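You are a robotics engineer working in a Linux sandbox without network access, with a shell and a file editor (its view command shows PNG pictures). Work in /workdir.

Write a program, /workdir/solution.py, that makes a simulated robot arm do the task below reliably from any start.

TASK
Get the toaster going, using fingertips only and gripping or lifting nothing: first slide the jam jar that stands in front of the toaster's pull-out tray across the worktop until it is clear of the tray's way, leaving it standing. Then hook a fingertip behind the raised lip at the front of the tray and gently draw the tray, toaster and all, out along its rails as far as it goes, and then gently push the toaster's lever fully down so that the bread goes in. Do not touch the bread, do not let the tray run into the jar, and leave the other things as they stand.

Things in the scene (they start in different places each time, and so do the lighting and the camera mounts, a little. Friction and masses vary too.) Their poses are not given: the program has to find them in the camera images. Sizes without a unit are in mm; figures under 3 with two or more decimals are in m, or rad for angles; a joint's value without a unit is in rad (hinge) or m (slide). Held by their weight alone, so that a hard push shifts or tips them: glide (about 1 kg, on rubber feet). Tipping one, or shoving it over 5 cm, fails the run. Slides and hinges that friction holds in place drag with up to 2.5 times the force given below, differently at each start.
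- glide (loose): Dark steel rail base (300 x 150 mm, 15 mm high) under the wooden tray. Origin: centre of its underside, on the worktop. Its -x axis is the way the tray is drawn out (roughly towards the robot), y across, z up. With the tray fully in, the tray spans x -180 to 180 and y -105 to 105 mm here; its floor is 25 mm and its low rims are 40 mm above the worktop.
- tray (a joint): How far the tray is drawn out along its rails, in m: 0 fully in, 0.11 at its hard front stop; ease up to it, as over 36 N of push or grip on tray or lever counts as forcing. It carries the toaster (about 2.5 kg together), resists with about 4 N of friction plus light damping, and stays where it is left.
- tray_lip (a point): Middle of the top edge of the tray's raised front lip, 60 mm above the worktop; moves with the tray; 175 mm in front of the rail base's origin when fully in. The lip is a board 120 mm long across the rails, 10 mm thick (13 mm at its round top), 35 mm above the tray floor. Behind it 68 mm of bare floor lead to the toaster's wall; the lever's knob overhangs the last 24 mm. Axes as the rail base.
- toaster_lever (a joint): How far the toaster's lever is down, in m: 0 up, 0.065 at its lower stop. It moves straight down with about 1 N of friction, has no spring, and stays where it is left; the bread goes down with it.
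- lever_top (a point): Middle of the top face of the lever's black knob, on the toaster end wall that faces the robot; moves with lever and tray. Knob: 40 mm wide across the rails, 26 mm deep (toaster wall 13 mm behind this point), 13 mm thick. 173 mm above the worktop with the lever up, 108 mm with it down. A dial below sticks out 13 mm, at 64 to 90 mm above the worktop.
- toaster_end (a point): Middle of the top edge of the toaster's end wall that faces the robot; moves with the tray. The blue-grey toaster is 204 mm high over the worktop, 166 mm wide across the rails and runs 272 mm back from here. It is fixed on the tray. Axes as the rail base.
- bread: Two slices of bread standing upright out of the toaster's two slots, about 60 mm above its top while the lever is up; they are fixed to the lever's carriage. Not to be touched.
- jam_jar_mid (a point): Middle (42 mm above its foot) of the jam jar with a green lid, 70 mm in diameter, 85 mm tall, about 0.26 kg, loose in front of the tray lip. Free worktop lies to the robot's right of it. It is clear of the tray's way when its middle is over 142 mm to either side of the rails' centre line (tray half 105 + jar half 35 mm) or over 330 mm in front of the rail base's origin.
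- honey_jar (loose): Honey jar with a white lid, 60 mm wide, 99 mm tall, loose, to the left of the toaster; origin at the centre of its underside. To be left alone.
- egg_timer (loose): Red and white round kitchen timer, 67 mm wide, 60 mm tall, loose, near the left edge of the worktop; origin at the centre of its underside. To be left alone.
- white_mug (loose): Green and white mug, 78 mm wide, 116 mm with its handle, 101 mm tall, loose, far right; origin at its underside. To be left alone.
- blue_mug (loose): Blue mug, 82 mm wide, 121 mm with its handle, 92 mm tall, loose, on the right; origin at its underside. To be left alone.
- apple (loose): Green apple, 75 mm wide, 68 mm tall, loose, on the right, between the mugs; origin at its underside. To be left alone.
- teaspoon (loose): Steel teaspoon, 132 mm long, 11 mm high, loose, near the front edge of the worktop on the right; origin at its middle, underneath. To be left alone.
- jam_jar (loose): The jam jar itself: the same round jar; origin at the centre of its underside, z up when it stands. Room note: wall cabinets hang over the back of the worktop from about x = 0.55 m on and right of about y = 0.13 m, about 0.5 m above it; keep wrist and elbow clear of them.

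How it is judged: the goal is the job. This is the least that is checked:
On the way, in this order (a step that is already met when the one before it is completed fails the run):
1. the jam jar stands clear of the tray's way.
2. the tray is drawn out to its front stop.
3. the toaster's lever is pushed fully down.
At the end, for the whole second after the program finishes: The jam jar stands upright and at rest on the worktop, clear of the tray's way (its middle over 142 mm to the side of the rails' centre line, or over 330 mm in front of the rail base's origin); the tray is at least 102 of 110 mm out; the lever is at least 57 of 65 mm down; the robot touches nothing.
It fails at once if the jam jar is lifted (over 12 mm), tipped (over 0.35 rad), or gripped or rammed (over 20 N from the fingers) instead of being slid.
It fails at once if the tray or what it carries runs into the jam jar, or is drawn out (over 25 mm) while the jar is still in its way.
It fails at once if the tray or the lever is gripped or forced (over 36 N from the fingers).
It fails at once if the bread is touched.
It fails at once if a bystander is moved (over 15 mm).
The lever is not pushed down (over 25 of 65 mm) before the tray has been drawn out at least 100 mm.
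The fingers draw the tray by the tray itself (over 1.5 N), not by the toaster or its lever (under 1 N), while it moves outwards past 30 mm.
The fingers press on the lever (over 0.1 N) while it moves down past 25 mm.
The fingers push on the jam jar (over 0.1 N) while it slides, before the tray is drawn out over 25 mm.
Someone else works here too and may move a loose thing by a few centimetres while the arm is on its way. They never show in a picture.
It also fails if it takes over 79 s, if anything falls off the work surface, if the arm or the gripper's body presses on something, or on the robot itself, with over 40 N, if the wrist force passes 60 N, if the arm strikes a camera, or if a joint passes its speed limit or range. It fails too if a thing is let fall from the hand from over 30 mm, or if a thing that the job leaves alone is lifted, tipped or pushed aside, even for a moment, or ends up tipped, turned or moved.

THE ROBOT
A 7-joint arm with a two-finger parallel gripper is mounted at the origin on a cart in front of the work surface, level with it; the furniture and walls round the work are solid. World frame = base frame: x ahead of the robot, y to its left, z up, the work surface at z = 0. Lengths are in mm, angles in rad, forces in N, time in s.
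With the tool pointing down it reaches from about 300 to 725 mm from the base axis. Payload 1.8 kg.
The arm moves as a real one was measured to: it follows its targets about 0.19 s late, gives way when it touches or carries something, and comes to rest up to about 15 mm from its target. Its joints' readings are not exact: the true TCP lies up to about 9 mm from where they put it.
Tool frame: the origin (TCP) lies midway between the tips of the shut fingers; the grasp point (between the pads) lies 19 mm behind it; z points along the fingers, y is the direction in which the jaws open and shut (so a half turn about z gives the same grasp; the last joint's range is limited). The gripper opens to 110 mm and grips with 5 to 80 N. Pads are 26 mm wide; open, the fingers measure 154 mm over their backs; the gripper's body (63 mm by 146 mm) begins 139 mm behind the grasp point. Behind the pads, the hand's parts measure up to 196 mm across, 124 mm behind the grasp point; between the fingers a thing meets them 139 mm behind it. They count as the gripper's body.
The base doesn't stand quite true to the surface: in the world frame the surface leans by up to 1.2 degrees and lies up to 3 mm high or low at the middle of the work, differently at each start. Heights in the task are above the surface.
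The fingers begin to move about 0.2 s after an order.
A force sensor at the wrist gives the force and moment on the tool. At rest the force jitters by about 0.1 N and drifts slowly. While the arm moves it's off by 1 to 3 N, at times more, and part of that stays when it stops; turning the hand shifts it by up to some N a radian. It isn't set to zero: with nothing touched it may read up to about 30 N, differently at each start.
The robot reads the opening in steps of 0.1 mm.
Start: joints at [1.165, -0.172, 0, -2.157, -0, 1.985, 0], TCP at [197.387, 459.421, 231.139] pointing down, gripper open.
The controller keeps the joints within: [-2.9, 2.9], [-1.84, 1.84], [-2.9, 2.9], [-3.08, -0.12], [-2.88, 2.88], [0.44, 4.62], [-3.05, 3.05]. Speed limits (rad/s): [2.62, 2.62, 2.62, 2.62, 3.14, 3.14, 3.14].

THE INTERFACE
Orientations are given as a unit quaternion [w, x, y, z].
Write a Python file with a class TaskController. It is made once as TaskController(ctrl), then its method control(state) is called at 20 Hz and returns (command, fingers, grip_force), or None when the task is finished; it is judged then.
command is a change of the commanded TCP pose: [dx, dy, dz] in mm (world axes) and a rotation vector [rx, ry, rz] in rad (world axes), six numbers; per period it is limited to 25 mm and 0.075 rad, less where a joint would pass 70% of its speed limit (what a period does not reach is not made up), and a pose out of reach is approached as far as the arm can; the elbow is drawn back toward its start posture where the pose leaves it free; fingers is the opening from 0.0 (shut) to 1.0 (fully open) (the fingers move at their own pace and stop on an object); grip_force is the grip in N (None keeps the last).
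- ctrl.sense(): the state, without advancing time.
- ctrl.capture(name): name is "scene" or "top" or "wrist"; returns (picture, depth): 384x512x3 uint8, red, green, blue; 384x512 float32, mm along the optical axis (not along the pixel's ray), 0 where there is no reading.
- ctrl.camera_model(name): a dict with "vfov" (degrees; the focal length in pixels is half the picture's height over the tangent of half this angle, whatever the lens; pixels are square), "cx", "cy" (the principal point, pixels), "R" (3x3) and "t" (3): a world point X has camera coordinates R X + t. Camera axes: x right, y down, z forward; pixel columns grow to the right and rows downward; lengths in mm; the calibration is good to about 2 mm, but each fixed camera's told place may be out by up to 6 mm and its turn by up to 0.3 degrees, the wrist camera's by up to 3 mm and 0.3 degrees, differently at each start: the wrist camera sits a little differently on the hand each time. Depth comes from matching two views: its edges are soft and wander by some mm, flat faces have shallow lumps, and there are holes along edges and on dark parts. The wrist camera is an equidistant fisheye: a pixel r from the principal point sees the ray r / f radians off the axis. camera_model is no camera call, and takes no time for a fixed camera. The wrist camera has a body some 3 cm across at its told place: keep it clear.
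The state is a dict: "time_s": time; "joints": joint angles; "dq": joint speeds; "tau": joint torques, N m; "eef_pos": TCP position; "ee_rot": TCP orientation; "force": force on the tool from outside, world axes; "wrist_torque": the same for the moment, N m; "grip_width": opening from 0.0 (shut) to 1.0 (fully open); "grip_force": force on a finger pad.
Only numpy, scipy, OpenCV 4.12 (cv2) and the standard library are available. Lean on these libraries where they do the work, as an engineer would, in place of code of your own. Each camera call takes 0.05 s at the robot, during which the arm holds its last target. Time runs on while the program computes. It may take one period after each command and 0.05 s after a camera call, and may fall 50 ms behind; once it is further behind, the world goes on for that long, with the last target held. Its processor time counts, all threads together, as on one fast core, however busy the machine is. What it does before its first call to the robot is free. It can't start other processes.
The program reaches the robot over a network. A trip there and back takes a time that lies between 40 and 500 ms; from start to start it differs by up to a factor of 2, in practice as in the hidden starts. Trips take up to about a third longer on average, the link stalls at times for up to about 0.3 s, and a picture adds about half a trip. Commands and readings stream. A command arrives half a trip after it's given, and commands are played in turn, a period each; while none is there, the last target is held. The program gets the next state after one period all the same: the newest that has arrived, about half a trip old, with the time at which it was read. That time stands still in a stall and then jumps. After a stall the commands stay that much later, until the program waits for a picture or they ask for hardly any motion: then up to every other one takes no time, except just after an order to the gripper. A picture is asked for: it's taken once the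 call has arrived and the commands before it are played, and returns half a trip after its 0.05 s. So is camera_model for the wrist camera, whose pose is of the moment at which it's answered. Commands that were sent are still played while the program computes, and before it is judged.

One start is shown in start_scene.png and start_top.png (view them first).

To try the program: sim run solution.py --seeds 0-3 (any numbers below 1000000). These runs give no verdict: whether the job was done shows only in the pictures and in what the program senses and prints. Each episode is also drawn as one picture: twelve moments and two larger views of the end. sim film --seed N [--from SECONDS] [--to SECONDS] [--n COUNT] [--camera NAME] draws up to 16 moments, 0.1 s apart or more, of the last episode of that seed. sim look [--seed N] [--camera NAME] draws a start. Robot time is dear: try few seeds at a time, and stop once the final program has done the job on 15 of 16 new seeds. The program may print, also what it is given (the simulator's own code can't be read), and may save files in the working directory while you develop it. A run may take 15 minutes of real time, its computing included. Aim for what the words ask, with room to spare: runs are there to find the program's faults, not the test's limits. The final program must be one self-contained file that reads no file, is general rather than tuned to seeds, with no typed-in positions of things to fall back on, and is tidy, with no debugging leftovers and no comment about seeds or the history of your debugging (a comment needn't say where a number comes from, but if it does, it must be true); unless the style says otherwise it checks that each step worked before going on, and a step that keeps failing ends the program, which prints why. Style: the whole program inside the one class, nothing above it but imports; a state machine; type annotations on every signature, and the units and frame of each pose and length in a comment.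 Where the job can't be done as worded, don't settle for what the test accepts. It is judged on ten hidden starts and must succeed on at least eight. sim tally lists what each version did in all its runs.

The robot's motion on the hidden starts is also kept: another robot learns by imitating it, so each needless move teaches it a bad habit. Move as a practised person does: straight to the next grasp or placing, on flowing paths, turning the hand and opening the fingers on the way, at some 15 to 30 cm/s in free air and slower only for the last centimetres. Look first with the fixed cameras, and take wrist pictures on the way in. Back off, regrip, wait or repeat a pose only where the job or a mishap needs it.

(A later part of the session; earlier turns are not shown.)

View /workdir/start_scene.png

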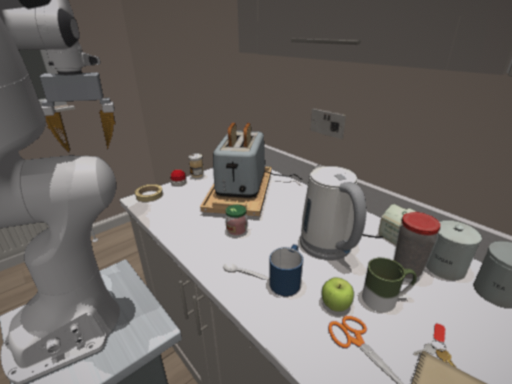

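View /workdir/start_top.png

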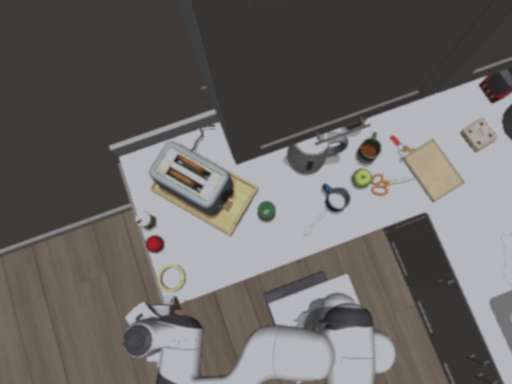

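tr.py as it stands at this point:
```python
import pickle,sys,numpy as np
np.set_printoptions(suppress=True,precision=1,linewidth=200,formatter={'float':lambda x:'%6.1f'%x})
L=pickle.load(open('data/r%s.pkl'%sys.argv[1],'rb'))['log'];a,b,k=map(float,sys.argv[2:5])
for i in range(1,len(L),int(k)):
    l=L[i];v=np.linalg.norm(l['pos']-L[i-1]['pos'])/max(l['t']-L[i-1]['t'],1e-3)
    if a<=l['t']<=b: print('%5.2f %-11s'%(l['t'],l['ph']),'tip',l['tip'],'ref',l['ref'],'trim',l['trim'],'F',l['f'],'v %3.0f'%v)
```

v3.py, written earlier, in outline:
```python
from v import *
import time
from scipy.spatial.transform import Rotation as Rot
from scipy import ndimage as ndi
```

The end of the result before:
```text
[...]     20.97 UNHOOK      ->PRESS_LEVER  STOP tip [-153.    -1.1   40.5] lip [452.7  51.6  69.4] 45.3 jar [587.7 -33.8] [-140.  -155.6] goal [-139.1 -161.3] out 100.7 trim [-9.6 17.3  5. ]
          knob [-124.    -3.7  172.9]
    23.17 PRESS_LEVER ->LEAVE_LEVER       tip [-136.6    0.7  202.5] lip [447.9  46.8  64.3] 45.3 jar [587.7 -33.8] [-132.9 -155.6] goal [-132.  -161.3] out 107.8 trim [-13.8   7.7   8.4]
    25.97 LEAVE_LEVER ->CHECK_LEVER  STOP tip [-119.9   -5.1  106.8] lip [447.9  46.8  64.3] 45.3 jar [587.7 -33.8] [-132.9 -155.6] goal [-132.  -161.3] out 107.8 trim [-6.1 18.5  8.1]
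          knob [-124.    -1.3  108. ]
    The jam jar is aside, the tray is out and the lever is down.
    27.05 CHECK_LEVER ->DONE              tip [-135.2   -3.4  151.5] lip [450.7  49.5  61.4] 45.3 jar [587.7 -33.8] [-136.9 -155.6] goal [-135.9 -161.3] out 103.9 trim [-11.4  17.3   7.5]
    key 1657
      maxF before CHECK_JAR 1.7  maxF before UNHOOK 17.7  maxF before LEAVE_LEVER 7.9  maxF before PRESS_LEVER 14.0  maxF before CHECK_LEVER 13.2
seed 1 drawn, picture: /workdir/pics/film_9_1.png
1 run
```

```bash
cd /workdir; python3 tr.py 1657 0 12 2; python3 tr.py 1657 17 28 2
```

View /workdir/pics/film_9_1.png

```text
 0.22 APPROACH_JAR tip [-179.2  450.3  225.7] ref [-179.5  449.0  225.2] trim [   0.0   -0.0    0.0] F [   0.1    0.0    0.1] v   0
 0.32 APPROACH_JAR tip [-179.2  450.3  225.7] ref [-181.1  441.2  222.4] trim [  -0.0   -0.0   -0.0] F [  -0.0    0.0    0.0] v   0
 0.42 APPROACH_JAR tip [-179.2  450.3  225.7] ref [-184.6  423.9  216.0] trim [  -0.0    0.0   -0.0] F [  -0.0    0.2   -0.1] v   1
 0.53 APPROACH_JAR tip [-179.1  449.4  225.4] ref [-189.5  400.2  207.2] trim [  -0.0    0.0   -0.0] F [   0.4    1.0    0.8] v  16
 0.62 APPROACH_JAR tip [-179.3  442.7  222.4] ref [-194.7  375.1  197.9] trim [  -0.2    0.0    0.1] F [   0.7    1.5    0.5] v  91
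 0.72 APPROACH_JAR tip [-178.6  427.8  215.9] ref [-199.9  350.0  188.7] trim [  -1.0    0.1    0.3] F [   0.5    1.2   -0.7] v 183
 0.81 APPROACH_JAR tip [-179.6  409.6  208.3] ref [-205.0  325.0  179.4] trim [  -2.5    0.2    0.8] F [   0.6    0.7    0.6] v 250
 0.93 APPROACH_JAR tip [-184.6  379.7  196.6] ref [-210.2  299.9  170.2] trim [  -4.1    0.2    1.4] F [  -0.1    0.9   -0.5] v 286
 1.02 APPROACH_JAR tip [-191.2  353.1  187.0] ref [-215.4  274.8  160.9] trim [  -5.7    0.3    2.1] F [  -0.5    0.5    0.1] v 291
 1.12 APPROACH_JAR tip [-199.0  326.8  178.0] ref [-220.6  249.7  151.7] trim [  -7.0    0.4    2.6] F [  -0.6    0.5    0.0] v 288
 1.22 APPROACH_JAR tip [-206.5  303.7  170.1] ref [-225.7  224.7  142.4] trim [  -7.8    0.4    2.9] F [  -0.5    0.4    0.1] v 275
 1.32 APPROACH_JAR tip [-215.0  277.6  161.2] ref [-230.9  199.6  133.1] trim [  -7.9    0.4    3.1] F [  -0.3    0.6    0.8] v 265
 1.42 PUSH_JAR    tip [-219.3  270.9  149.1] ref [-236.1  191.2  118.2] trim [  -7.3    0.4    3.1] F [  -0.3    0.4    0.3] v 269
 1.68 PUSH_JAR    tip [-238.7  212.2  125.7] ref [-241.1  168.3  108.4] trim [  -6.0    0.1    3.1] F [  -1.8    0.3   -0.8] v 193
 1.78 PUSH_JAR    tip [-243.1  201.9  120.7] ref [-243.9  149.6   98.1] trim [  -4.5   -0.1    3.2] F [  -1.1    2.1    0.6] v  98
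 1.88 PUSH_JAR    tip [-243.5  187.5  118.9] ref [-244.4  135.2   87.3] trim [  -3.1   -0.2    2.9] F [  -0.5    2.2    1.6] v 164
 1.98 PUSH_JAR    tip [-245.4  170.9  115.4] ref [-244.1  122.4   76.4] trim [  -2.1   -0.1    2.0] F [  -0.8    1.9    1.0] v 192
 2.07 PUSH_JAR    tip [-247.1  153.7  109.5] ref [-243.6  109.8   65.4] trim [  -1.2    0.5    0.8] F [  -1.3    1.7    0.6] v 199
 2.17 PUSH_JAR    tip [-248.1  135.5   99.8] ref [-243.2   97.4   54.7] trim [  -0.5    1.5   -0.4] F [  -0.0    1.1    0.4] v 186
 2.27 PUSH_JAR    tip [-247.7  121.3   89.4] ref [-242.9   85.7   45.1] trim [   0.0    2.7   -1.6] F [   0.0    0.7    1.4] v 173
 2.38 PUSH_JAR    tip [-248.6  108.6   76.1] ref [-242.8   75.3   37.5] trim [   0.7    3.8   -2.8] F [  -0.6    1.3    0.7] v 171
 2.48 PUSH_JAR    tip [-249.9   97.7   63.7] ref [-242.8   65.9   31.3] trim [   1.6    4.5   -3.9] F [  -0.8    1.2   -0.2] v 163
 2.58 CHECK_JAR   tip [-247.3   84.0   57.0] ref [-239.7   53.1   30.2] trim [   2.9    4.7   -4.5] F [   0.1    0.2   -0.4] v 148
 2.85 CHECK_JAR   tip [-245.1   61.7   35.4] ref [-240.0   44.5   25.1] trim [   4.0    4.7   -4.6] F [  -0.1   -1.1   -0.3] v  84
 2.95 CHECK_JAR   tip [-243.9   58.6   31.3] ref [-241.1   37.1   21.1] trim [   4.9    4.7   -4.3] F [  -0.5    0.4   -0.1] v  47
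 3.03 CHECK_JAR   tip [-241.8   55.3   29.3] ref [-242.6   31.2   18.6] trim [   5.5    4.7   -4.0] F [   0.3    0.3    0.1] v  56
 3.15 CHECK_JAR   tip [-240.4   48.0   26.1] ref [-243.7   25.9   17.4] trim [   5.6    4.7   -3.8] F [   0.2    0.2    0.3] v  75
 3.24 CHECK_JAR   tip [-240.6   41.2   23.1] ref [-244.0   20.9   17.0] trim [   5.7    4.7   -3.7] F [   0.1    0.2   -0.5] v  82
 3.34 CHECK_JAR   tip [-241.6   34.3   19.9] ref [-244.1   15.6   17.0] trim [   5.7    4.7   -3.8] F [  -0.4    0.1   -0.6] v  74
 3.44 CHECK_JAR   tip [-242.6   28.4   17.6] ref [-244.1    9.0   17.0] trim [   5.6    4.7   -3.7] F [  -0.3   -0.3    0.3] v  60
 3.55 CHECK_JAR   tip [-242.9   22.9   16.5] ref [-244.1    0.9   17.0] trim [   5.4    4.7   -3.6] F [   0.1    0.1   -0.4] v  50
 3.64 CHECK_JAR   tip [-242.6   18.3   16.4] ref [-244.1   -8.0   17.0] trim [   5.1    4.7   -3.5] F [   0.1   -0.2   -0.7] v  52
 3.73 CHECK_JAR   tip [-242.2   12.9   16.8] ref [-244.1  -17.1   17.0] trim [   4.8    4.7   -3.4] F [  -0.0    0.4   -0.3] v  62
 3.85 CHECK_JAR   tip [-241.9    5.4   17.0] ref [-244.1  -26.2   17.0] trim [   4.4    4.7   -3.4] F [   0.2    0.7   -0.4] v  66
 3.93 CHECK_JAR   tip [-242.0   -1.0   17.0] ref [-244.1  -35.4   17.0] trim [   3.9    4.7   -3.4] F [  -0.6    1.3   -1.0] v  81
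 4.04 CHECK_JAR   tip [-242.5  -10.5   17.0] ref [-244.1  -44.5   17.0] trim [   3.6    4.7   -3.4] F [   0.0    1.1   -0.4] v  90
 4.15 CHECK_JAR   tip [-243.0  -20.4   17.0] ref [-244.1  -53.6   17.0] trim [   3.4    4.7   -3.4] F [  -0.3    0.4   -0.0] v  92
 4.25 CHECK_JAR   tip [-243.5  -29.4   16.9] ref [-244.1  -62.7   17.0] trim [   3.3    4.7   -3.4] F [  -0.6    0.3   -0.5] v  89
 4.35 CHECK_JAR   tip [-243.7  -38.1   16.9] ref [-244.1  -71.8   17.0] trim [   3.2    4.7   -3.4] F [  -0.2    0.7   -0.0] v  86
 4.44 CHECK_JAR   tip [-243.8  -46.0   17.0] ref [-244.1  -80.9   17.0] trim [   3.1    4.7   -3.4] F [  -0.4    0.5   -0.1] v  87
 4.54 CHECK_JAR   tip [-243.9  -54.9   17.0] ref [-244.1  -90.0   17.0] trim [   3.1    4.7   -3.4] F [  -0.0    0.5   -0.1] v  89
 4.63 CHECK_JAR   tip [-244.0  -63.2   17.1] ref [-244.1  -99.1   17.0] trim [   3.1    4.7   -3.4] F [   0.4    0.2   -0.3] v  91
 4.75 CHECK_JAR   tip [-244.0  -73.7   17.2] ref [-244.1 -108.2   17.0] trim [   3.1    4.7   -3.4] F [   0.1    0.6    0.0] v  91
 4.85 CHECK_JAR   tip [-244.1  -82.8   17.2] ref [-244.1 -117.2   17.0] trim [   3.1    4.7   -3.5] F [   0.0    0.4   -0.1] v  90
 4.95 CHECK_JAR   tip [-244.1  -91.8   17.2] ref [-244.1 -125.0   17.0] trim [   3.1    4.7   -3.5] F [  -0.8    0.5   -0.5] v  91
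 5.05 CHECK_JAR   tip [-244.1 -100.9   17.2] ref [-244.1 -129.5   17.0] trim [   3.1    4.7   -3.6] F [  -0.6    1.0   -0.4] v  90
 5.15 CHECK_JAR   tip [-244.1 -109.7   17.2] ref [-244.1 -130.9   17.0] trim [   3.1    4.7   -3.6] F [  -0.3    0.4    0.2] v  87
 5.24 HOOK_LIP    tip [-239.8 -117.6   18.9] ref [-239.6 -131.4   18.9] trim [   3.2    4.7   -3.6] F [   0.1    0.7   -0.3] v  77
 5.52 HOOK_LIP    tip [-240.3 -128.0   17.8] ref [-239.7 -129.8   19.6] trim [   3.3    4.7   -3.4] F [  -0.4    0.2    0.4] v  11
 5.62 HOOK_LIP    tip [-240.1 -127.8   17.3] ref [-239.7 -124.8   22.1] trim [   3.4    4.7   -3.1] F [  -0.3    0.1   -0.2] v   6
 5.72 HOOK_LIP    tip [-239.5 -127.3   17.2] ref [-239.8 -116.3   26.2] trim [   3.4    4.7   -2.8] F [  -0.5    0.1   -0.2] v   9
 5.82 HOOK_LIP    tip [-238.2 -126.0   17.2] ref [-239.1 -106.2   32.2] trim [   3.2    4.5   -2.4] F [  -0.7   -0.2   -0.4] v  21
 5.92 HOOK_LIP    tip [-235.3 -123.1   17.2] ref [-236.4  -95.8   40.6] trim [   2.5    4.1   -1.6] F [  -0.7   -0.2   -0.6] v  49
 6.01 HOOK_LIP    tip [-231.8 -117.5   17.8] ref [-231.9  -85.2   51.6] trim [   1.2    3.7   -0.5] F [  -0.4   -0.4   -0.6] v  80
 6.11 HOOK_LIP    tip [-228.4 -108.9   20.8] ref [-226.5  -74.5   63.5] trim [  -0.3    3.5    0.7] F [  -0.1    0.6   -1.2] v 102
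 6.22 HOOK_LIP    tip [-224.5  -98.2   28.2] ref [-221.0  -63.8   75.6] trim [  -2.0    3.5    1.9] F [   0.2    0.8   -0.3] v 134
 6.31 HOOK_LIP    tip [-220.7  -90.9   38.1] ref [-215.2  -53.1   87.0] trim [  -3.7    3.5    3.1] F [   0.1    0.0   -0.6] v 140
 6.41 HOOK_LIP    tip [-218.2  -85.8   50.0] ref [-207.4  -42.4   95.4] trim [  -5.4    3.6    4.0] F [   0.4   -0.1    0.3] v 131
 6.51 HOOK_LIP    tip [-215.1  -81.0   61.8] ref [-196.6  -31.8   99.3] trim [  -7.0    3.7    4.2] F [  -0.5   -1.1   -0.2] v 133
 6.61 HOOK_LIP    tip [-211.4  -74.9   72.4] ref [-183.7  -21.2  100.0] trim [  -8.4    4.1    4.1] F [  -0.6   -0.4   -0.6] v 121
 6.72 HOOK_LIP    tip [-208.3  -65.2   81.2] ref [-171.1  -11.2  100.0] trim [  -9.6    4.5    3.9] F [  -1.7   -1.6    0.6] v 130
 6.81 HOOK_LIP    tip [-204.3  -53.5   85.8] ref [-161.9   -3.8  100.0] trim [ -11.1    4.8    4.4] F [  -0.5   -0.3   -0.6] v 147
 6.92 HOOK_LIP    tip [-197.0  -38.6   88.2] ref [-157.8   -0.6  100.0] trim [ -12.2    5.1    5.6] F [  -0.6    0.1   -0.9] v 157
 7.01 HOOK_LIP    tip [-189.6  -26.8   90.1] ref [-157.1    0.0  100.0] trim [ -12.7    5.2    6.7] F [  -0.7   -0.4   -0.6] v 151
 7.27 DRAW_TRAY   tip [-175.5   -5.2   91.5] ref [-157.6    7.7   97.2] trim [ -12.6    4.9    8.0] F [   0.5   -0.9    0.1] v  67
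 7.37 DRAW_TRAY   tip [-174.5   -5.1   91.1] ref [-156.7    6.3   94.3] trim [ -12.6    4.9    9.2] F [   0.1   -0.7    0.2] v   8
 7.45 DRAW_TRAY   tip [-174.5   -5.1   90.6] ref [-154.9    3.6   88.2] trim [ -12.5    4.8   10.4] F [   0.2   -0.8   -0.0] v   6
 7.56 DRAW_TRAY   tip [-174.4   -5.0   90.2] ref [-152.7    1.1   80.4] trim [ -11.7    5.3   11.6] F [  -0.0   -0.5    0.1] v   4
 7.66 DRAW_TRAY   tip [-174.0   -5.0   89.1] ref [-150.9    0.1   73.1] trim [ -10.6    5.9   12.8] F [  -0.3   -0.5    0.7] v  16
 7.75 DRAW_TRAY   tip [-173.6   -5.1   86.4] ref [-149.3    0.0   66.2] trim [  -9.0    5.9   13.1] F [  -0.3   -1.0    0.9] v  36
 7.87 DRAW_TRAY   tip [-173.1   -5.0   80.5] ref [-147.7   -0.0   59.4] trim [  -7.3    5.9   13.7] F [   0.2   -0.4    0.2] v  56
 7.96 DRAW_TRAY   tip [-172.6   -5.3   74.7] ref [-146.1    0.0   52.6] trim [  -5.6    5.9   14.4] F [   0.6   -0.8    0.3] v  65
 8.07 UNHOOK      tip [-170.5   -6.4   67.6] ref [-144.8   -0.0   46.2] trim [  -5.6    7.1   15.3] F [   0.1    0.5   -0.3] v  70
 8.16 UNHOOK      tip [-167.8   -6.7   61.6] ref [-144.8   -0.0   41.5] trim [  -5.6    8.5   16.2] F [  -1.9   -0.2    3.6] v  72
 8.27 UNHOOK      tip [-165.3   -7.1   60.1] ref [-146.8    0.0   39.4] trim [  -5.6    9.9   17.0] F [  -6.1    2.2   10.7] v  28
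 8.37 UNHOOK      tip [-163.9   -6.7   60.2] ref [-150.0   -0.0   39.0] trim [  -5.6   11.2   17.7] F [  -6.6    0.7   10.9] v   9
 8.47 UNHOOK      tip [-163.3   -6.8   60.0] ref [-153.6    0.0   39.0] trim [  -5.6   12.6   18.3] F [  -6.3    0.9   11.6] v   7
 8.56 UNHOOK      tip [-162.9   -6.7   60.1] ref [-157.9    0.0   39.0] trim [  -5.6   13.9   17.8] F [  -6.1    0.7   11.1] v   2
 8.66 UNHOOK      tip [-163.0   -6.8   59.8] ref [-163.5    0.0   39.0] trim [  -5.6   15.3   16.7] F [  -6.1    1.5   13.0] v   3
 8.76 UNHOOK      tip [-163.0   -6.8   59.6] ref [-170.1   -0.0   39.0] trim [  -5.6   16.6   15.5] F [  -5.5    1.5   14.3] v   2
 8.86 UNHOOK      tip [-163.3   -6.7   59.7] ref [-177.1    0.0   39.0] trim [  -5.7   17.9   14.3] F [  -3.8    1.3   13.4] v   3
 8.96 UNHOOK      tip [-163.7   -6.5   59.7] ref [-184.2    0.0   39.0] trim [  -5.7   19.2   13.1] F [  -1.6    1.3   12.7] v   4
 9.07 UNHOOK      tip [-164.5   -6.3   59.8] ref [-191.2   -0.0   39.0] trim [  -5.7   20.4   11.9] F [   1.3    0.8   11.6] v   8
 9.16 UNHOOK      tip [-165.3   -6.2   59.8] ref [-198.2   -0.0   39.0] trim [  -5.8   21.6   10.7] F [   3.5    0.3   11.0] v  10
 9.27 UNHOOK      tip [-167.4   -6.0   59.4] ref [-205.2   -0.0   39.0] trim [  -5.6   22.6    9.5] F [   4.9    0.0    9.9] v  24
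 9.36 UNHOOK      tip [-171.4   -6.0   58.3] ref [-212.3    0.0   39.0] trim [  -5.0   23.2    8.3] F [   4.3   -0.4    9.9] v  52
 9.47 UNHOOK      tip [-178.3   -5.9   56.4] ref [-219.3    0.0   39.0] trim [  -4.5   23.8    7.2] F [   4.4   -0.5    9.0] v  70
 9.55 UNHOOK      tip [-187.7   -4.2   52.0] ref [-226.3    0.0   39.0] trim [  -4.0   24.2    6.0] F [   2.1   -0.8    2.2] v 168
 9.66 UNHOOK      tip [-208.0    2.4   37.2] ref [-233.3    0.0   39.0] trim [  -4.0   24.0    5.6] F [  -1.0   -0.4   -1.0] v 246
 9.77 UNHOOK      tip [-223.4    7.5   26.2] ref [-240.4    0.0   39.0] trim [  -4.0   22.7    6.8] F [  -0.4   -0.1   -0.8] v 152
 9.85 UNHOOK      tip [-230.5    9.0   22.2] ref [-247.2    0.0   39.0] trim [  -4.0   21.0    8.0] F [  -0.2   -0.1   -0.8] v  87
 9.97 UNHOOK      tip [-237.7    9.1   21.1] ref [-252.8   -0.0   39.0] trim [  -4.0   19.3    9.2] F [   0.1    0.1   -1.2] v  59
10.07 UNHOOK      tip [-243.4    7.3   22.7] ref [-256.5    0.0   39.0] trim [  -4.0   17.8   10.4] F [   0.7   -0.3   -0.6] v  64
10.17 UNHOOK      tip [-249.2    4.5   24.9] ref [-258.8    0.0   39.0] trim [  -3.9   16.7   11.5] F [   0.3   -0.0    0.2] v  70
10.27 UNHOOK      tip [-254.7    1.8   27.1] ref [-260.9    0.0   39.0] trim [  -3.9   16.2   12.7] F [   0.0   -0.7   -0.1] v  63
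10.36 UNHOOK      tip [-258.6   -0.2   28.8] ref [-262.9    0.0   39.0] trim [  -3.9   16.2   13.9] F [   0.0   -0.5   -0.2] v  48
10.47 UNHOOK      tip [-261.5   -1.6   30.5] ref [-264.9    0.0   39.0] trim [  -3.9   16.4   15.1] F [   0.1   -0.4   -0.4] v  29
10.56 UNHOOK      tip [-262.9   -2.1   31.7] ref [-266.9    0.0   39.0] trim [  -3.9   16.8   16.3] F [   0.1   -0.3   -0.8] v  20
10.67 UNHOOK      tip [-264.2   -2.4   33.0] ref [-268.9    0.0   39.0] trim [  -3.9   17.3   17.5] F [   0.2   -0.1   -0.4] v  17
10.77 UNHOOK      tip [-265.6   -2.4   34.1] ref [-270.9    0.0   39.0] trim [  -3.9   17.8   18.6] F [   0.2   -0.2   -0.6] v  17
10.87 UNHOOK      tip [-267.1   -2.4   35.2] ref [-272.9   -0.0   39.0] trim [  -3.9   18.3   19.4] F [   0.1    0.0   -0.5] v  19
10.97 UNHOOK      tip [-268.6   -2.3   36.3] ref [-274.9    0.0   39.0] trim [  -3.9   18.7   20.0] F [   0.3   -0.1   -0.2] v  19
11.06 UNHOOK      tip [-270.1   -2.2   37.4] ref [-276.9    0.0   39.0] trim [  -3.9   19.2   20.2] F [   0.1    0.0   -0.3] v  20
11.17 UNHOOK      tip [-272.0   -1.9   38.4] ref [-278.9    0.0   39.0] trim [  -3.9   19.6   20.2] F [   0.2   -0.5   -0.5] v  20
11.26 UNHOOK      tip [-273.7   -1.4   39.0] ref [-280.9    0.0   39.0] trim [  -3.9   19.9   20.2] F [   0.3   -0.3   -0.3] v  21
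11.36 UNHOOK      tip [-275.7   -0.8   39.5] ref [-282.9    0.0   39.0] trim [  -3.9   20.1   20.1] F [   0.4   -0.3   -0.3] v  21
11.46 UNHOOK      tip [-277.7   -0.3   39.7] ref [-284.9    0.0   39.0] trim [  -3.9   20.2   19.9] F [   0.2   -0.3   -0.4] v  21
11.57 UNHOOK      tip [-279.9    0.1   39.6] ref [-287.0    0.0   39.0] trim [  -3.9   20.1   19.8] F [   0.1   -0.2   -0.7] v  21
11.65 UNHOOK      tip [-281.7    0.4   39.6] ref [-289.0   -0.0   39.0] trim [  -3.9   20.1   19.7] F [   0.1   -0.3   -0.5] v  21
11.77 UNHOOK      tip [-284.2    0.5   39.4] ref [-291.0    0.0   39.0] trim [  -3.9   20.0   19.6] F [   0.3   -0.2   -0.4] v  21
11.87 UNHOOK      tip [-286.3    0.5   39.3] ref [-293.0   -0.0   39.0] trim [  -3.9   19.9   19.5] F [  -0.0   -0.1   -0.4] v  21
11.97 PRESS_LEVER tip [-153.0    0.4   39.2] ref [-159.5   -0.0   39.0] trim [  -3.9   19.8   19.5] F [   0.1   -0.7   -0.4] v  21
17.02 DRAW_TRAY   tip [-159.4   -0.1   96.3] ref [-149.4   -0.0   66.6] trim [   5.4   14.5   15.8] F [   0.3    0.0    0.9] v  73
17.12 DRAW_TRAY   tip [-156.6    0.7   87.8] ref [-147.8    0.0   59.7] trim [   5.3   14.4   15.8] F [   0.6    0.4    0.3] v  94
17.22 DRAW_TRAY   tip [-154.8    1.2   79.2] ref [-146.2    0.0   52.8] trim [   5.5   14.1   15.8] F [   0.5    0.2   -0.4] v  96
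17.32 UNHOOK      tip [-153.4    1.3   70.3] ref [-144.9    0.0   46.3] trim [   5.5   13.9   16.0] F [   0.1   -0.4   -0.7] v  87
17.42 UNHOOK      tip [-152.5    1.1   62.4] ref [-144.8    0.0   41.5] trim [   5.5   13.7   16.2] F [  -0.2   -0.1   -0.3] v  76
17.52 UNHOOK      tip [-151.5    0.8   55.4] ref [-146.8    0.0   39.4] trim [   5.5   13.5   16.4] F [   0.3   -0.3   -0.3] v  69
17.62 UNHOOK      tip [-150.9    0.7   48.7] ref [-150.0    0.0   39.0] trim [   5.5   13.3   16.6] F [  -0.0    0.3   -0.1] v  62
17.72 UNHOOK      tip [-150.8    0.5   44.2] ref [-153.5   -0.0   39.0] trim [   5.5   13.2   16.2] F [   1.0    0.3   -0.2] v  45
17.82 UNHOOK      tip [-150.2   -0.1   41.8] ref [-157.8   -0.0   39.0] trim [   5.5   13.2   15.5] F [   1.0    0.1    0.3] v  17
17.93 UNHOOK      tip [-150.1   -0.2   41.5] ref [-163.2   -0.0   39.0] trim [   5.5   13.3   15.0] F [   0.7    0.2    0.7] v   1
18.02 UNHOOK      tip [-150.2   -0.3   41.5] ref [-169.8   -0.0   39.0] trim [   5.5   13.3   14.5] F [   1.4    0.8    0.6] v   2
18.12 UNHOOK      tip [-150.3   -0.5   41.2] ref [-176.7   -0.0   39.0] trim [   5.5   13.4   14.1] F [   2.3    0.6    1.5] v   4
18.22 UNHOOK      tip [-150.3   -1.0   40.8] ref [-183.7   -0.0   39.0] trim [   5.5   13.6   13.7] F [   3.6    1.1    2.5] v   6
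18.32 UNHOOK      tip [-150.5   -1.1   41.0] ref [-190.7   -0.0   39.0] trim [   5.5   13.8   13.3] F [   6.6    1.8    0.8] v   5
18.43 UNHOOK      tip [-151.8   -1.0   41.0] ref [-197.7    0.0   39.0] trim [   5.5   14.0   12.9] F [   7.2    1.5    1.3] v  17
18.52 UNHOOK      tip [-154.6   -1.0   41.1] ref [-204.6   -0.0   39.0] trim [   5.5   14.2   12.5] F [   7.8    1.4    1.1] v  37
18.62 UNHOOK      tip [-159.9   -1.0   41.0] ref [-211.6   -0.0   39.0] trim [   5.5   14.4   12.1] F [   7.9    1.5    1.3] v  58
18.72 UNHOOK      tip [-166.6   -1.0   41.0] ref [-218.6   -0.0   39.0] trim [   5.5   14.6   11.7] F [   7.2    1.2    1.3] v  69
18.82 UNHOOK      tip [-173.9   -1.0   40.9] ref [-225.5   -0.0   39.0] trim [   5.5   14.8   11.3] F [   7.0    1.5    1.5] v  74
18.92 UNHOOK      tip [-181.3   -1.0   40.9] ref [-232.5   -0.0   39.0] trim [   5.5   15.0   10.9] F [   7.0    1.4    1.8] v  74
19.01 UNHOOK      tip [-188.0   -1.0   40.8] ref [-239.5   -0.0   39.0] trim [   5.5   15.2   10.6] F [   7.0    1.6    1.8] v  73
19.12 UNHOOK      tip [-196.3   -1.0   40.7] ref [-246.4   -0.0   39.0] trim [   5.5   15.4   10.2] F [   6.5    1.4    1.6] v  71
19.23 UNHOOK      tip [-203.4   -1.0   40.7] ref [-253.1   -0.0   39.0] trim [   5.5   15.6    9.9] F [   7.2    1.2    2.3] v  71
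19.32 UNHOOK      tip [-210.4   -1.0   40.6] ref [-258.3   -0.0   39.0] trim [   5.5   15.8    9.6] F [   6.9    1.2    2.4] v  70
19.43 UNHOOK      tip [-217.5   -1.0   40.5] ref [-261.7   -0.0   39.0] trim [   5.5   16.0    9.2] F [   7.3    1.2    2.7] v  70
19.52 UNHOOK      tip [-224.3   -1.0   40.5] ref [-263.9   -0.0   39.0] trim [   5.5   16.2    8.9] F [   6.6    1.1    2.4] v  68
19.62 UNHOOK      tip [-230.5   -1.0   40.4] ref [-265.9   -0.0   39.0] trim [   5.5   16.4    8.7] F [   6.2    1.3    2.8] v  60
19.72 UNHOOK      tip [-235.2   -1.0   40.4] ref [-267.9   -0.0   39.0] trim [   5.5   16.6    8.4] F [   5.9    1.2    2.8] v  48
19.82 UNHOOK      tip [-239.1   -1.0   40.4] ref [-269.9   -0.0   39.0] trim [   5.5   16.8    8.1] F [   6.2    0.4    2.7] v  32
19.93 UNHOOK      tip [-241.5   -1.0   40.4] ref [-271.9   -0.0   39.0] trim [   5.5   17.0    7.8] F [   6.3    0.6    2.4] v  22
20.02 UNHOOK      tip [-243.3   -1.0   40.4] ref [-273.9   -0.0   39.0] trim [   5.5   17.2    7.5] F [   6.5    0.7    2.7] v  18
20.12 UNHOOK      tip [-244.9   -1.0   40.3] ref [-275.9   -0.0   39.0] trim [   5.5   17.4    7.3] F [   6.5    0.9    3.1] v  16
20.23 UNHOOK      tip [-246.6   -1.0   40.3] ref [-277.9   -0.0   39.0] trim [   5.5   17.6    7.0] F [   6.8    0.8    3.5] v  17
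20.32 UNHOOK      tip [-248.2   -1.0   40.3] ref [-279.9   -0.0   39.0] trim [   5.5   17.8    6.7] F [   6.5    0.7    3.1] v  18
20.43 UNHOOK      tip [-250.2   -1.0   40.3] ref [-281.9   -0.0   39.0] trim [   5.5   18.0    6.5] F [   7.1    0.5    3.0] v  19
20.52 UNHOOK      tip [-252.1   -1.0   40.3] ref [-283.9   -0.0   39.0] trim [   5.5   18.2    6.2] F [   6.8    0.5    3.8] v  19
20.62 UNHOOK      tip [-254.0   -1.0   40.3] ref [-285.9   -0.0   39.0] trim [   5.5   18.4    6.0] F [   6.1    0.2    3.6] v  19
20.73 UNHOOK      tip [-255.9   -1.0   40.2] ref [-287.8   -0.0   39.0] trim [   5.5   18.6    5.7] F [   6.2    0.3    4.0] v  18
20.82 UNHOOK      tip [-257.8   -1.0   40.2] ref [-289.8   -0.0   39.0] trim [   5.5   18.8    5.5] F [   6.4    0.4    4.0] v  19
20.93 UNHOOK      tip [-258.5   -1.1   40.5] ref [-291.8   -0.0   39.0] trim [   5.5   19.0    5.2] F [  11.5    1.1    0.3] v   4
21.01 PRESS_LEVER tip [-153.0   -1.1   40.4] ref [-185.9    0.0   39.0] trim [   3.8   19.0    5.0] F [  11.7    1.7    1.2] v   1
21.12 PRESS_LEVER tip [-153.1   -1.1   40.5] ref [-183.8    0.0   39.3] trim [   2.1   19.0    4.7] F [  12.9    1.6    0.8] v   1
21.22 PRESS_LEVER tip [-153.1   -1.1   40.5] ref [-179.0    0.0   39.7] trim [   0.4   19.0    4.5] F [  13.6    1.4    0.5] v   0
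21.32 PRESS_LEVER tip [-153.1   -1.1   40.5] ref [-172.5   -0.0   40.4] trim [  -1.3   19.0    4.5] F [  13.8    1.4    0.2] v   0
21.43 PRESS_LEVER tip [-153.0   -1.0   40.6] ref [-165.6   -0.0   41.1] trim [  -3.0   19.0    4.6] F [  12.9    1.0    0.5] v   1
21.52 PRESS_LEVER tip [-152.9   -1.0   40.6] ref [-158.7   -0.0   41.9] trim [  -4.4   19.1    4.8] F [  11.6    0.4    0.6] v   1
21.62 PRESS_LEVER tip [-152.8   -0.9   40.6] ref [-152.8    0.0   43.7] trim [  -4.8   19.3    5.3] F [   9.9   -0.5    0.4] v   2
21.72 PRESS_LEVER tip [-152.6   -0.8   40.7] ref [-149.4   -0.0   48.7] trim [  -5.0   19.5    5.8] F [   7.8   -1.0    0.3] v   3
21.82 PRESS_LEVER tip [-152.3   -0.7   40.8] ref [-149.1   -0.0   57.3] trim [  -5.2   19.6    6.3] F [   4.9   -1.6    0.2] v   3
21.91 PRESS_LEVER tip [-152.0   -0.7   41.0] ref [-150.4   -0.0   68.6] trim [  -5.5   19.8    6.8] F [   2.3   -1.3    0.1] v   3
22.02 PRESS_LEVER tip [-151.8   -0.3   41.1] ref [-152.0    0.0   82.0] trim [  -5.7   19.8    7.3] F [   1.0   -0.7   -0.2] v   7
22.12 PRESS_LEVER tip [-152.2    1.3   42.6] ref [-153.6   -0.0   97.5] trim [  -5.8   19.7    7.7] F [   0.8   -0.2   -1.3] v  29
22.23 PRESS_LEVER tip [-153.5    3.1   48.3] ref [-155.4   -0.0  114.2] trim [  -5.5   19.2    7.5] F [   0.4   -0.4   -1.0] v  72
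22.32 PRESS_LEVER tip [-154.8    3.5   59.3] ref [-157.1   -0.0  130.9] trim [  -4.4   18.5    7.5] F [   0.2   -0.1   -1.2] v 124
22.42 PRESS_LEVER tip [-155.7    3.2   73.3] ref [-158.8   -0.0  147.7] trim [  -3.4   17.8    7.7] F [  -0.2   -0.5   -0.8] v 160
22.52 PRESS_LEVER tip [-156.4    2.5   92.7] ref [-159.8   -0.0  163.7] trim [  -2.7   17.3    7.7] F [  -0.3   -0.4    0.0] v 184
22.62 PRESS_LEVER tip [-157.0    2.0  111.5] ref [-158.2    0.0  177.3] trim [  -2.3   16.9    7.8] F [  -0.4   -0.1    0.3] v 188
22.72 PRESS_LEVER tip [-157.6    1.9  128.4] ref [-153.5   -0.0  187.8] trim [  -2.1   16.5    7.8] F [  -0.8   -0.6    0.3] v 183
22.82 PRESS_LEVER tip [-157.9    1.8  145.9] ref [-147.3    0.0  196.1] trim [  -2.1   16.1    7.8] F [  -0.2   -0.4    0.3] v 172
22.93 PRESS_LEVER tip [-156.7    1.6  162.9] ref [-142.5   -0.0  201.9] trim [  -2.6   15.8    7.8] F [  -0.1   -0.2    0.7] v 151
23.02 PRESS_LEVER tip [-153.8    1.6  174.8] ref [-140.4   -0.0  204.5] trim [  -3.5   15.5    7.9] F [   0.1   -0.0    0.4] v 128
23.12 PRESS_LEVER tip [-148.7    1.6  185.4] ref [-140.0   -0.0  205.0] trim [  -4.4   15.2    8.5] F [   0.0   -0.1   -0.5] v 101
23.41 LEAVE_LEVER tip [-136.5    0.6  203.0] ref [-133.9   -0.4  210.1] trim [  -4.9   14.9    8.5] F [   0.1    0.1   -0.1] v  42
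23.52 LEAVE_LEVER tip [-136.6    0.6  203.1] ref [-132.7   -0.7  208.3] trim [  -5.3   14.8    8.5] F [   0.0   -0.2   -0.6] v   3
23.62 LEAVE_LEVER tip [-136.7    0.7  203.0] ref [-130.1   -1.4  204.4] trim [  -5.7   14.6    8.5] F [   0.1    0.1   -0.4] v   1
23.72 LEAVE_LEVER tip [-136.8    0.7  202.9] ref [-126.5   -2.3  199.0] trim [  -6.1   14.4    8.5] F [  -0.1    0.0   -0.5] v   1
23.82 LEAVE_LEVER tip [-136.9    0.8  202.0] ref [-123.4   -3.1  193.3] trim [  -5.5   14.1    8.5] F [  -0.2   -0.1    0.1] v  12
23.91 LEAVE_LEVER tip [-137.4    1.3  199.4] ref [-121.6   -3.6  187.7] trim [  -4.2   13.6    8.5] F [  -0.1    0.2   -0.0] v  36
24.01 LEAVE_LEVER tip [-138.3    2.0  194.5] ref [-121.0   -3.7  182.1] trim [  -2.8   13.4    8.4] F [   0.2    0.6   -0.1] v  54
24.11 LEAVE_LEVER tip [-137.6    1.2  188.9] ref [-121.0   -3.7  176.6] trim [  -1.2   13.3    8.4] F [  -0.1    0.2   -0.2] v  59
24.22 LEAVE_LEVER tip [-135.5   -0.5  182.6] ref [-121.0   -3.7  171.0] trim [   0.5   13.3    8.4] F [   0.0    0.3   -0.2] v  64
24.31 LEAVE_LEVER tip [-133.6   -1.7  177.3] ref [-121.0   -3.7  165.4] trim [   2.2   13.3    8.4] F [   0.0   -0.5   -0.3] v  63
24.42 LEAVE_LEVER tip [-131.2   -2.7  171.4] ref [-121.0   -3.7  159.8] trim [   3.9   13.3    8.4] F [  -0.0   -0.0   -0.3] v  58
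24.52 LEAVE_LEVER tip [-129.6   -3.2  166.5] ref [-121.0   -3.7  154.3] trim [   5.6   13.2    8.4] F [  -0.9    0.3    0.7] v  49
24.61 LEAVE_LEVER tip [-128.3   -3.7  162.6] ref [-121.0   -3.7  148.7] trim [   7.1   13.2    8.4] F [  -1.2    0.4    1.3] v  45
24.72 LEAVE_LEVER tip [-126.2   -4.6  158.0] ref [-121.0   -3.7  143.1] trim [   8.3   13.3    8.4] F [  -1.1    0.7    1.3] v  49
24.81 LEAVE_LEVER tip [-124.5   -5.2  153.5] ref [-121.0   -3.7  137.6] trim [   9.0   13.6    8.4] F [  -0.9    0.2    1.4] v  55
24.91 LEAVE_LEVER tip [-123.0   -5.6  147.9] ref [-121.0   -3.7  132.0] trim [   9.5   13.9    8.4] F [  -1.3    0.3    1.0] v  59
25.02 LEAVE_LEVER tip [-121.8   -5.8  141.5] ref [-121.0   -3.7  126.4] trim [   9.7   14.3    8.4] F [  -1.5    0.0    1.3] v  60
25.12 LEAVE_LEVER tip [-121.1   -5.9  135.6] ref [-121.0   -3.7  120.9] trim [   9.7   14.8    8.4] F [  -1.2    0.1    1.6] v  59
25.21 LEAVE_LEVER tip [-120.7   -5.8  130.2] ref [-121.0   -3.7  116.0] trim [   9.7   15.2    8.4] F [  -1.4    0.4    1.6] v  58
25.31 LEAVE_LEVER tip [-120.6   -5.6  124.5] ref [-121.0   -3.7  112.4] trim [   9.6   15.6    8.4] F [  -1.3    0.1    1.4] v  57
25.41 LEAVE_LEVER tip [-120.5   -5.4  119.0] ref [-121.0   -3.7  109.9] trim [   9.5   15.9    8.4] F [  -1.2    0.3    1.2] v  54
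25.52 LEAVE_LEVER tip [-120.4   -5.2  113.6] ref [-121.0   -3.7  107.9] trim [   9.4   16.2    8.4] F [  -1.0    0.5    0.6] v  48
25.62 LEAVE_LEVER tip [-120.3   -5.0  109.6] ref [-121.0   -3.7  105.9] trim [   9.3   16.5    8.4] F [  -0.8    0.3    0.9] v  38
25.71 LEAVE_LEVER tip [-120.1   -5.1  107.1] ref [-121.0   -3.7  103.9] trim [   9.1   16.7    8.4] F [  -2.1    0.8    4.9] v  22
25.81 LEAVE_LEVER tip [-120.0   -5.1  107.0] ref [-121.0   -3.7  101.9] trim [   8.9   17.0    8.4] F [  -3.4    1.6    6.4] v   0
25.90 LEAVE_LEVER tip [-120.0   -5.1  106.9] ref [-121.0   -3.7   99.9] trim [   8.7   17.3    8.4] F [  -3.4    1.7    6.9] v   1
26.01 CHECK_LEVER tip [-119.9   -5.1  106.7] ref [-121.0   -3.8  100.3] trim [   8.5   17.6    8.4] F [  -4.2    2.0    8.5] v   3
26.12 CHECK_LEVER tip [-119.8   -5.1  106.4] ref [-121.1   -3.9  102.3] trim [   8.3   17.8    8.4] F [  -5.6    2.4   10.8] v   2
26.22 CHECK_LEVER tip [-119.8   -5.1  106.3] ref [-121.4   -4.2  107.0] trim [   8.0   18.1    8.4] F [  -5.9    2.6   11.5] v   0
26.31 CHECK_LEVER tip [-119.7   -5.1  106.4] ref [-122.1   -4.7  113.6] trim [   7.7   18.2    8.4] F [  -5.9    2.6   10.5] v   2
26.42 CHECK_LEVER tip [-119.7   -5.2  106.8] ref [-124.4   -5.0  121.2] trim [   7.4   18.4    8.4] F [  -5.5    2.4    8.1] v   3
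26.52 CHECK_LEVER tip [-119.6   -5.2  107.3] ref [-128.6   -5.1  129.7] trim [   7.0   18.6    8.4] F [  -4.2    1.8    4.7] v   6
26.62 CHECK_LEVER tip [-119.3   -5.5  108.4] ref [-133.9   -5.1  138.7] trim [   6.6   18.8    8.4] F [  -0.7    0.3    0.4] v  13
26.71 CHECK_LEVER tip [-118.7   -6.3  110.6] ref [-139.1   -5.1  147.2] trim [   6.1   19.2    8.3] F [  -0.2    0.4   -0.7] v  32
26.80 CHECK_LEVER tip [-119.0   -7.0  114.7] ref [-142.9   -5.1  153.5] trim [   5.4   19.6    8.2] F [  -0.1    0.0   -0.7] v  52
26.80 CHECK_LEVER tip [-119.0   -7.0  114.7] ref [-144.6   -5.1  156.3] trim [   4.8   20.1    8.1] F [  -0.1    0.0   -0.7] v   0
27.01 CHECK_LEVER tip [-125.5   -5.6  131.6] ref [-144.9   -5.1  156.8] trim [   4.2   20.2    7.8] F [   0.0    0.1    0.0] v 102
```

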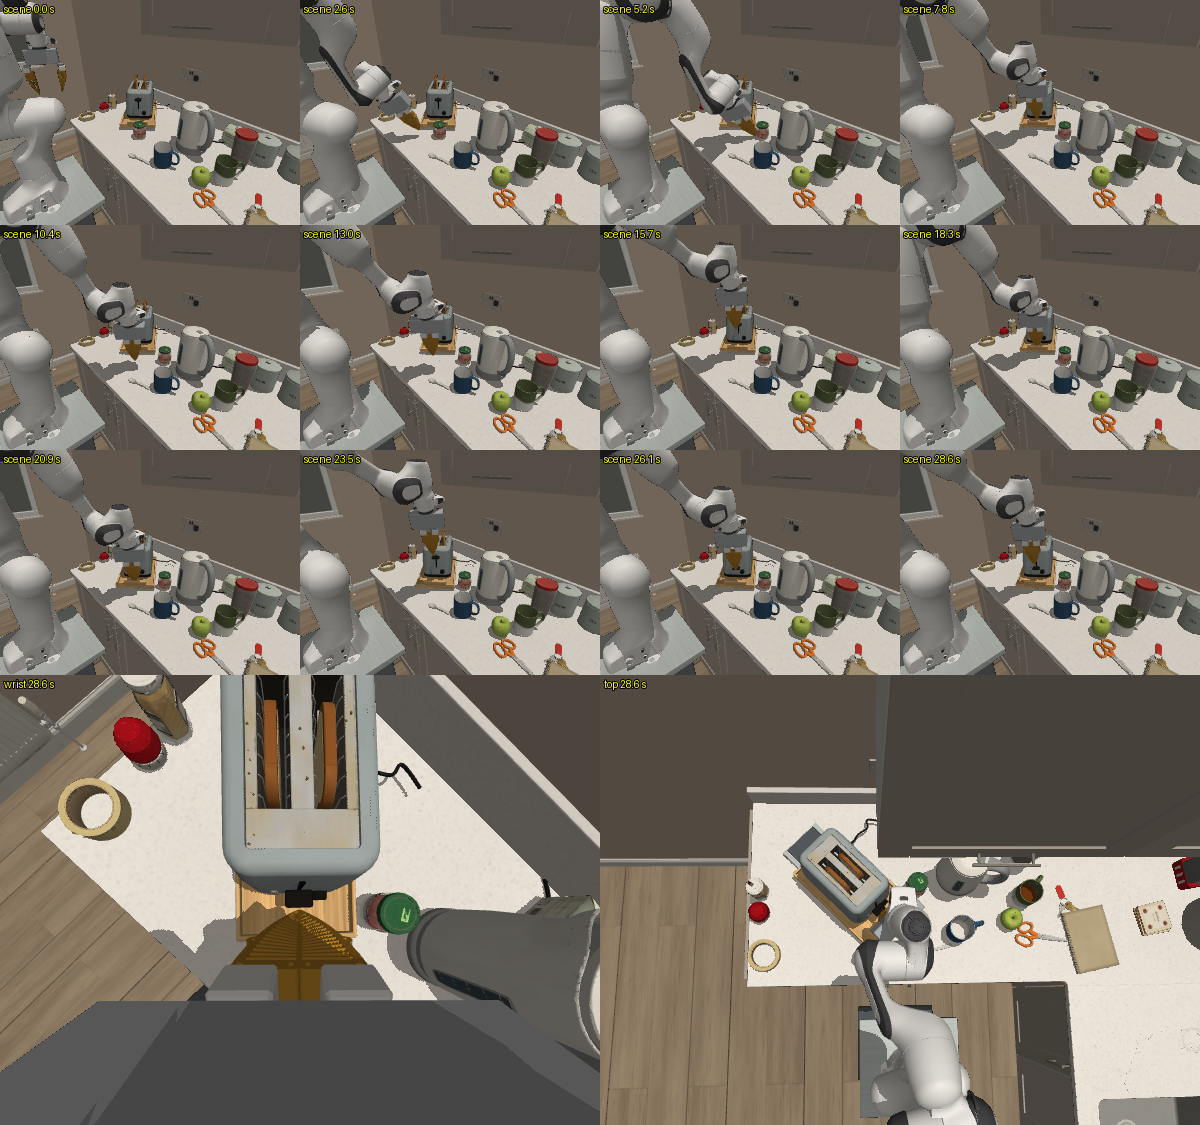

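```bash
cd /workdir; python3 - <<'E'
import pickle,numpy as np
from v3 import fk
np.set_printoptions(suppress=True,precision=2,linewidth=200)
L=pickle.load(open('data/r1657.pkl','rb'))['log']
for i in list(range(2,170,5))+list(range(330,len(L),15)):
    l=L[i];T=fk(l['q']);print('%.2f'%l['t'],l['q'],(l['q']-L[i-2]['q'])/max(l['t']-L[i-2]['t'],.01),'elbow',T[3][:3,3].round(),'wrist',T[6][:3,3].round())
E
```

```text
0.26 [ 1.17 -0.17 -0.   -2.16  0.    1.99 -0.  ] [-0. -0.  0.  0.  0. -0.  0.] elbow [ 11.  25. 658.] wrist [198. 459. 580.]
0.53 [ 1.16 -0.17 -0.   -2.16 -0.    1.99  0.  ] [-0.01  0.   -0.01 -0.01 -0.    0.    0.  ] elbow [ 11.  25. 658.] wrist [198. 459. 580.]
0.77 [ 1.14 -0.2  -0.   -2.22 -0.06  2.03  0.04] [-0.14 -0.21 -0.01 -0.46 -0.36  0.31  0.27] elbow [  8.  16. 659.] wrist [202. 443. 566.]
1.02 [ 1.08 -0.3  -0.   -2.41 -0.19  2.13  0.14] [-0.25 -0.42  0.   -0.74 -0.53  0.39  0.43] elbow [ -6. -13. 659.] wrist [202. 397. 536.]
1.27 [ 1.01 -0.4   0.01 -2.57 -0.32  2.22  0.26] [-0.34 -0.38  0.08 -0.66 -0.55  0.33  0.48] elbow [-25. -38. 656.] wrist [197. 352. 506.]
1.68 [ 0.83 -0.48  0.06 -2.79 -0.57  2.35  0.48] [-0.47 -0.14  0.14 -0.47 -0.61  0.33  0.54] elbow [-52. -50. 652.] wrist [193. 293. 450.]
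1.93 [ 0.75 -0.48  0.09 -2.83 -0.68  2.4   0.58] [-0.41  0.01  0.14 -0.2  -0.63  0.24  0.55] elbow [-58. -44. 651.] wrist [194. 278. 431.]
2.17 [ 0.62 -0.44  0.1  -2.87 -0.86  2.5   0.69] [-0.53  0.26  0.   -0.11 -0.74  0.46  0.39] elbow [-53. -28. 654.] wrist [207. 253. 402.]
2.42 [ 0.5  -0.33  0.1  -2.87 -1.06  2.61  0.8 ] [-0.46  0.45 -0.03  0.03 -0.86  0.42  0.48] elbow [-26.  -5. 658.] wrist [225. 232. 371.]
2.85 [ 0.38 -0.15  0.06 -2.81 -1.36  2.7   0.97] [-0.21  0.4  -0.1   0.18 -0.59  0.16  0.34] elbow [ 29.  17. 658.] wrist [255. 207. 331.]
3.09 [ 0.37 -0.11  0.05 -2.78 -1.43  2.72  1.01] [-0.08  0.18 -0.08  0.12 -0.4   0.08  0.23] elbow [ 44.  21. 656.] wrist [264. 202. 323.]
3.34 [ 0.34 -0.06  0.02 -2.75 -1.52  2.74  1.05] [-0.11  0.16 -0.12  0.1  -0.3   0.1   0.1 ] elbow [ 59.  22. 653.] wrist [276. 189. 315.]
3.60 [ 0.32 -0.04 -0.   -2.73 -1.56  2.76  1.05] [-0.07  0.07 -0.07  0.07 -0.13  0.06  0.  ] elbow [ 68.  22. 652.] wrist [286. 178. 312.]
3.85 [ 0.3  -0.02 -0.03 -2.71 -1.6   2.78  1.05] [-0.1   0.07 -0.09  0.09 -0.15  0.11 -0.  ] elbow [ 73.  20. 651.] wrist [296. 167. 313.]
4.09 [ 0.26  0.   -0.05 -2.68 -1.64  2.81  1.05] [-0.14  0.1  -0.1   0.13 -0.17  0.11 -0.  ] elbow [ 82.  18. 649.] wrist [310. 152. 312.]
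4.35 [ 0.23  0.03 -0.07 -2.64 -1.67  2.83  1.04] [-0.14  0.11 -0.08  0.14 -0.12  0.11 -0.06] elbow [ 91.  15. 646.] wrist [326. 135. 312.]
4.60 [ 0.19  0.06 -0.09 -2.61 -1.7   2.86  1.02] [-0.15  0.12 -0.06  0.16 -0.09  0.11 -0.09] elbow [101.  12. 643.] wrist [342. 120. 312.]
4.85 [ 0.15  0.09 -0.1  -2.56 -1.71  2.89  1.  ] [-0.16  0.13 -0.03  0.17 -0.06  0.1  -0.11] elbow [111.   9. 640.] wrist [358. 104. 312.]
5.10 [ 0.11  0.13 -0.1  -2.52 -1.72  2.91  0.97] [-0.16  0.14 -0.01  0.18 -0.02  0.1  -0.13] elbow [122.   5. 636.] wrist [374.  88. 312.]
5.52 [ 0.07  0.16 -0.1  -2.47 -1.72  2.94  0.94] [-0.07  0.07  0.    0.08 -0.01  0.04 -0.05] elbow [133.   1. 631.] wrist [390.  72. 311.]
5.76 [ 0.06  0.17 -0.09 -2.47 -1.72  2.94  0.94] [-0.04 -0.    0.05 -0.   -0.    0.   -0.01] elbow [134.   1. 631.] wrist [390.  73. 311.]
6.01 [ 0.06  0.16 -0.07 -2.48 -1.7   2.94  0.92] [-0.   -0.05  0.11 -0.06  0.23 -0.   -0.16] elbow [132.   2. 632.] wrist [389.  81. 313.]
6.27 [ 0.06  0.09 -0.04 -2.54 -1.37  2.95  0.62] [ 0.   -0.35  0.1  -0.28  1.78  0.11 -1.68] elbow [112.   3. 640.] wrist [393.  92. 339.]
6.51 [ 0.07 -0.   -0.02 -2.6  -0.86  2.96  0.14] [ 0.13 -0.39  0.02 -0.25  2.15 -0.   -2.  ] elbow [ 82.   4. 649.] wrist [404.  85. 378.]
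6.76 [ 0.17 -0.08 -0.05 -2.62 -0.35  2.88 -0.3 ] [ 0.5  -0.25 -0.18  0.03  1.88 -0.46 -1.57] elbow [ 58.   6. 654.] wrist [416.  79. 411.]
7.01 [ 0.27 -0.09 -0.08 -2.57 -0.03  2.76 -0.55] [ 0.29  0.03 -0.07  0.27  1.07 -0.48 -0.82] elbow [ 54.   8. 655.] wrist [433.  83. 427.]
7.42 [ 0.29 -0.06 -0.08 -2.51  0.1   2.69 -0.65] [-0.    0.03 -0.    0.02  0.04 -0.01 -0.04] elbow [ 62.  11. 654.] wrist [449.  86. 432.]
7.66 [ 0.29 -0.06 -0.08 -2.51  0.11  2.69 -0.66] [-0.    0.04 -0.    0.02  0.04 -0.   -0.04] elbow [ 63.  12. 653.] wrist [450.  86. 431.]
7.91 [ 0.29 -0.02 -0.08 -2.49  0.12  2.69 -0.67] [-0.    0.18 -0.    0.08  0.06  0.   -0.05] elbow [ 74.  15. 651.] wrist [457.  86. 421.]
8.16 [ 0.29  0.03 -0.08 -2.47  0.14  2.72 -0.68] [-0.    0.22  0.04  0.07  0.06  0.14 -0.02] elbow [ 90.  20. 646.] wrist [465.  89. 405.]
8.42 [ 0.29  0.04 -0.07 -2.46  0.14  2.72 -0.68] [-0.    0.02  0.01  0.    0.01  0.03 -0.  ] elbow [ 94.  22. 645.] wrist [467.  91. 403.]
8.66 [ 0.29  0.04 -0.07 -2.47  0.15  2.73 -0.68] [-0.02  0.    0.02 -0.01  0.01  0.03 -0.01] elbow [ 94.  22. 645.] wrist [466.  91. 403.]
8.92 [ 0.28  0.04 -0.06 -2.48  0.15  2.75 -0.69] [-0.03 -0.04  0.03 -0.09  0.05  0.12 -0.05] elbow [ 92.  21. 646.] wrist [462.  90. 402.]
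9.16 [ 0.28  0.02 -0.06 -2.51  0.17  2.79 -0.71] [-0.02 -0.06  0.03 -0.14  0.09  0.18 -0.09] elbow [ 87.  20. 647.] wrist [453.  86. 400.]
17.68 [ 0.2   0.09  0.04 -2.43  0.13  2.73 -0.66] [ 0.01  0.14  0.    0.   -0.    0.14  0.  ] elbow [109.  26. 640.] wrist [476. 107. 394.]
18.43 [ 0.2   0.1   0.04 -2.45  0.15  2.78 -0.68] [-0.   -0.05 -0.   -0.11  0.1   0.12 -0.1 ] elbow [110.  26. 639.] wrist [470. 103. 387.]
19.17 [ 0.18 -0.    0.01 -2.58  0.22  2.81 -0.78] [-0.02 -0.15 -0.05 -0.18  0.07  0.03 -0.14] elbow [ 80.  16. 649.] wrist [435.  69. 387.]
19.93 [ 0.17 -0.09 -0.02 -2.69  0.25  2.82 -0.86] [-0.   -0.05 -0.03 -0.07  0.01  0.02 -0.04] elbow [ 54.   7. 655.] wrist [405.  40. 387.]
20.68 [ 0.17 -0.12 -0.04 -2.72  0.26  2.83 -0.89] [-0.   -0.04 -0.03 -0.05  0.01  0.01 -0.04] elbow [ 44.   4. 657.] wrist [394.  30. 387.]
21.43 [ 0.17 -0.13 -0.05 -2.74  0.27  2.85 -0.91] [ 0.   -0.   -0.   -0.    0.    0.01 -0.  ] elbow [ 41.   3. 657.] wrist [389.  27. 386.]
22.18 [ 0.17 -0.14 -0.04 -2.73  0.24  2.81 -0.88] [-0.04 -0.1   0.02  0.06 -0.16 -0.27  0.14] elbow [ 37.   3. 657.] wrist [392.  30. 392.]
22.93 [ 0.12 -0.41 -0.03 -2.63  0.15  2.44 -0.8 ] [-0.02 -0.25  0.02  0.2  -0.06 -0.42  0.09] elbow [-50.  -9. 656.] wrist [391.  23. 509.]
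23.87 [ 0.12 -0.42 -0.01 -2.55  0.13  2.35 -0.77] [ 0.    0.04 -0.   -0.   -0.   -0.    0.  ] elbow [-54.  -8. 655.] wrist [399.  34. 542.]
24.61 [ 0.13 -0.32 -0.01 -2.55  0.13  2.43 -0.77] [0.02 0.12 0.   0.   0.   0.11 0.  ] elbow [-20.  -4. 659.] wrist [417.  40. 506.]
25.37 [ 0.15 -0.23 -0.01 -2.58  0.13  2.55 -0.76] [ 0.02  0.1  -0.   -0.06  0.    0.17 -0.  ] elbow [ 10.   0. 659.] wrist [424.  47. 465.]
26.12 [ 0.15 -0.2  -0.01 -2.6   0.14  2.6  -0.76] [ 0.   -0.    0.   -0.01  0.01  0.02 -0.  ] elbow [ 19.   2. 659.] wrist [423.  49. 450.]
26.80 [ 0.15 -0.22 -0.01 -2.6   0.14  2.6  -0.76] [ 0.   -0.14 -0.03  0.   -0.   -0.12  0.  ] elbow [ 13.   1. 659.] wrist [420.  47. 457.]
```

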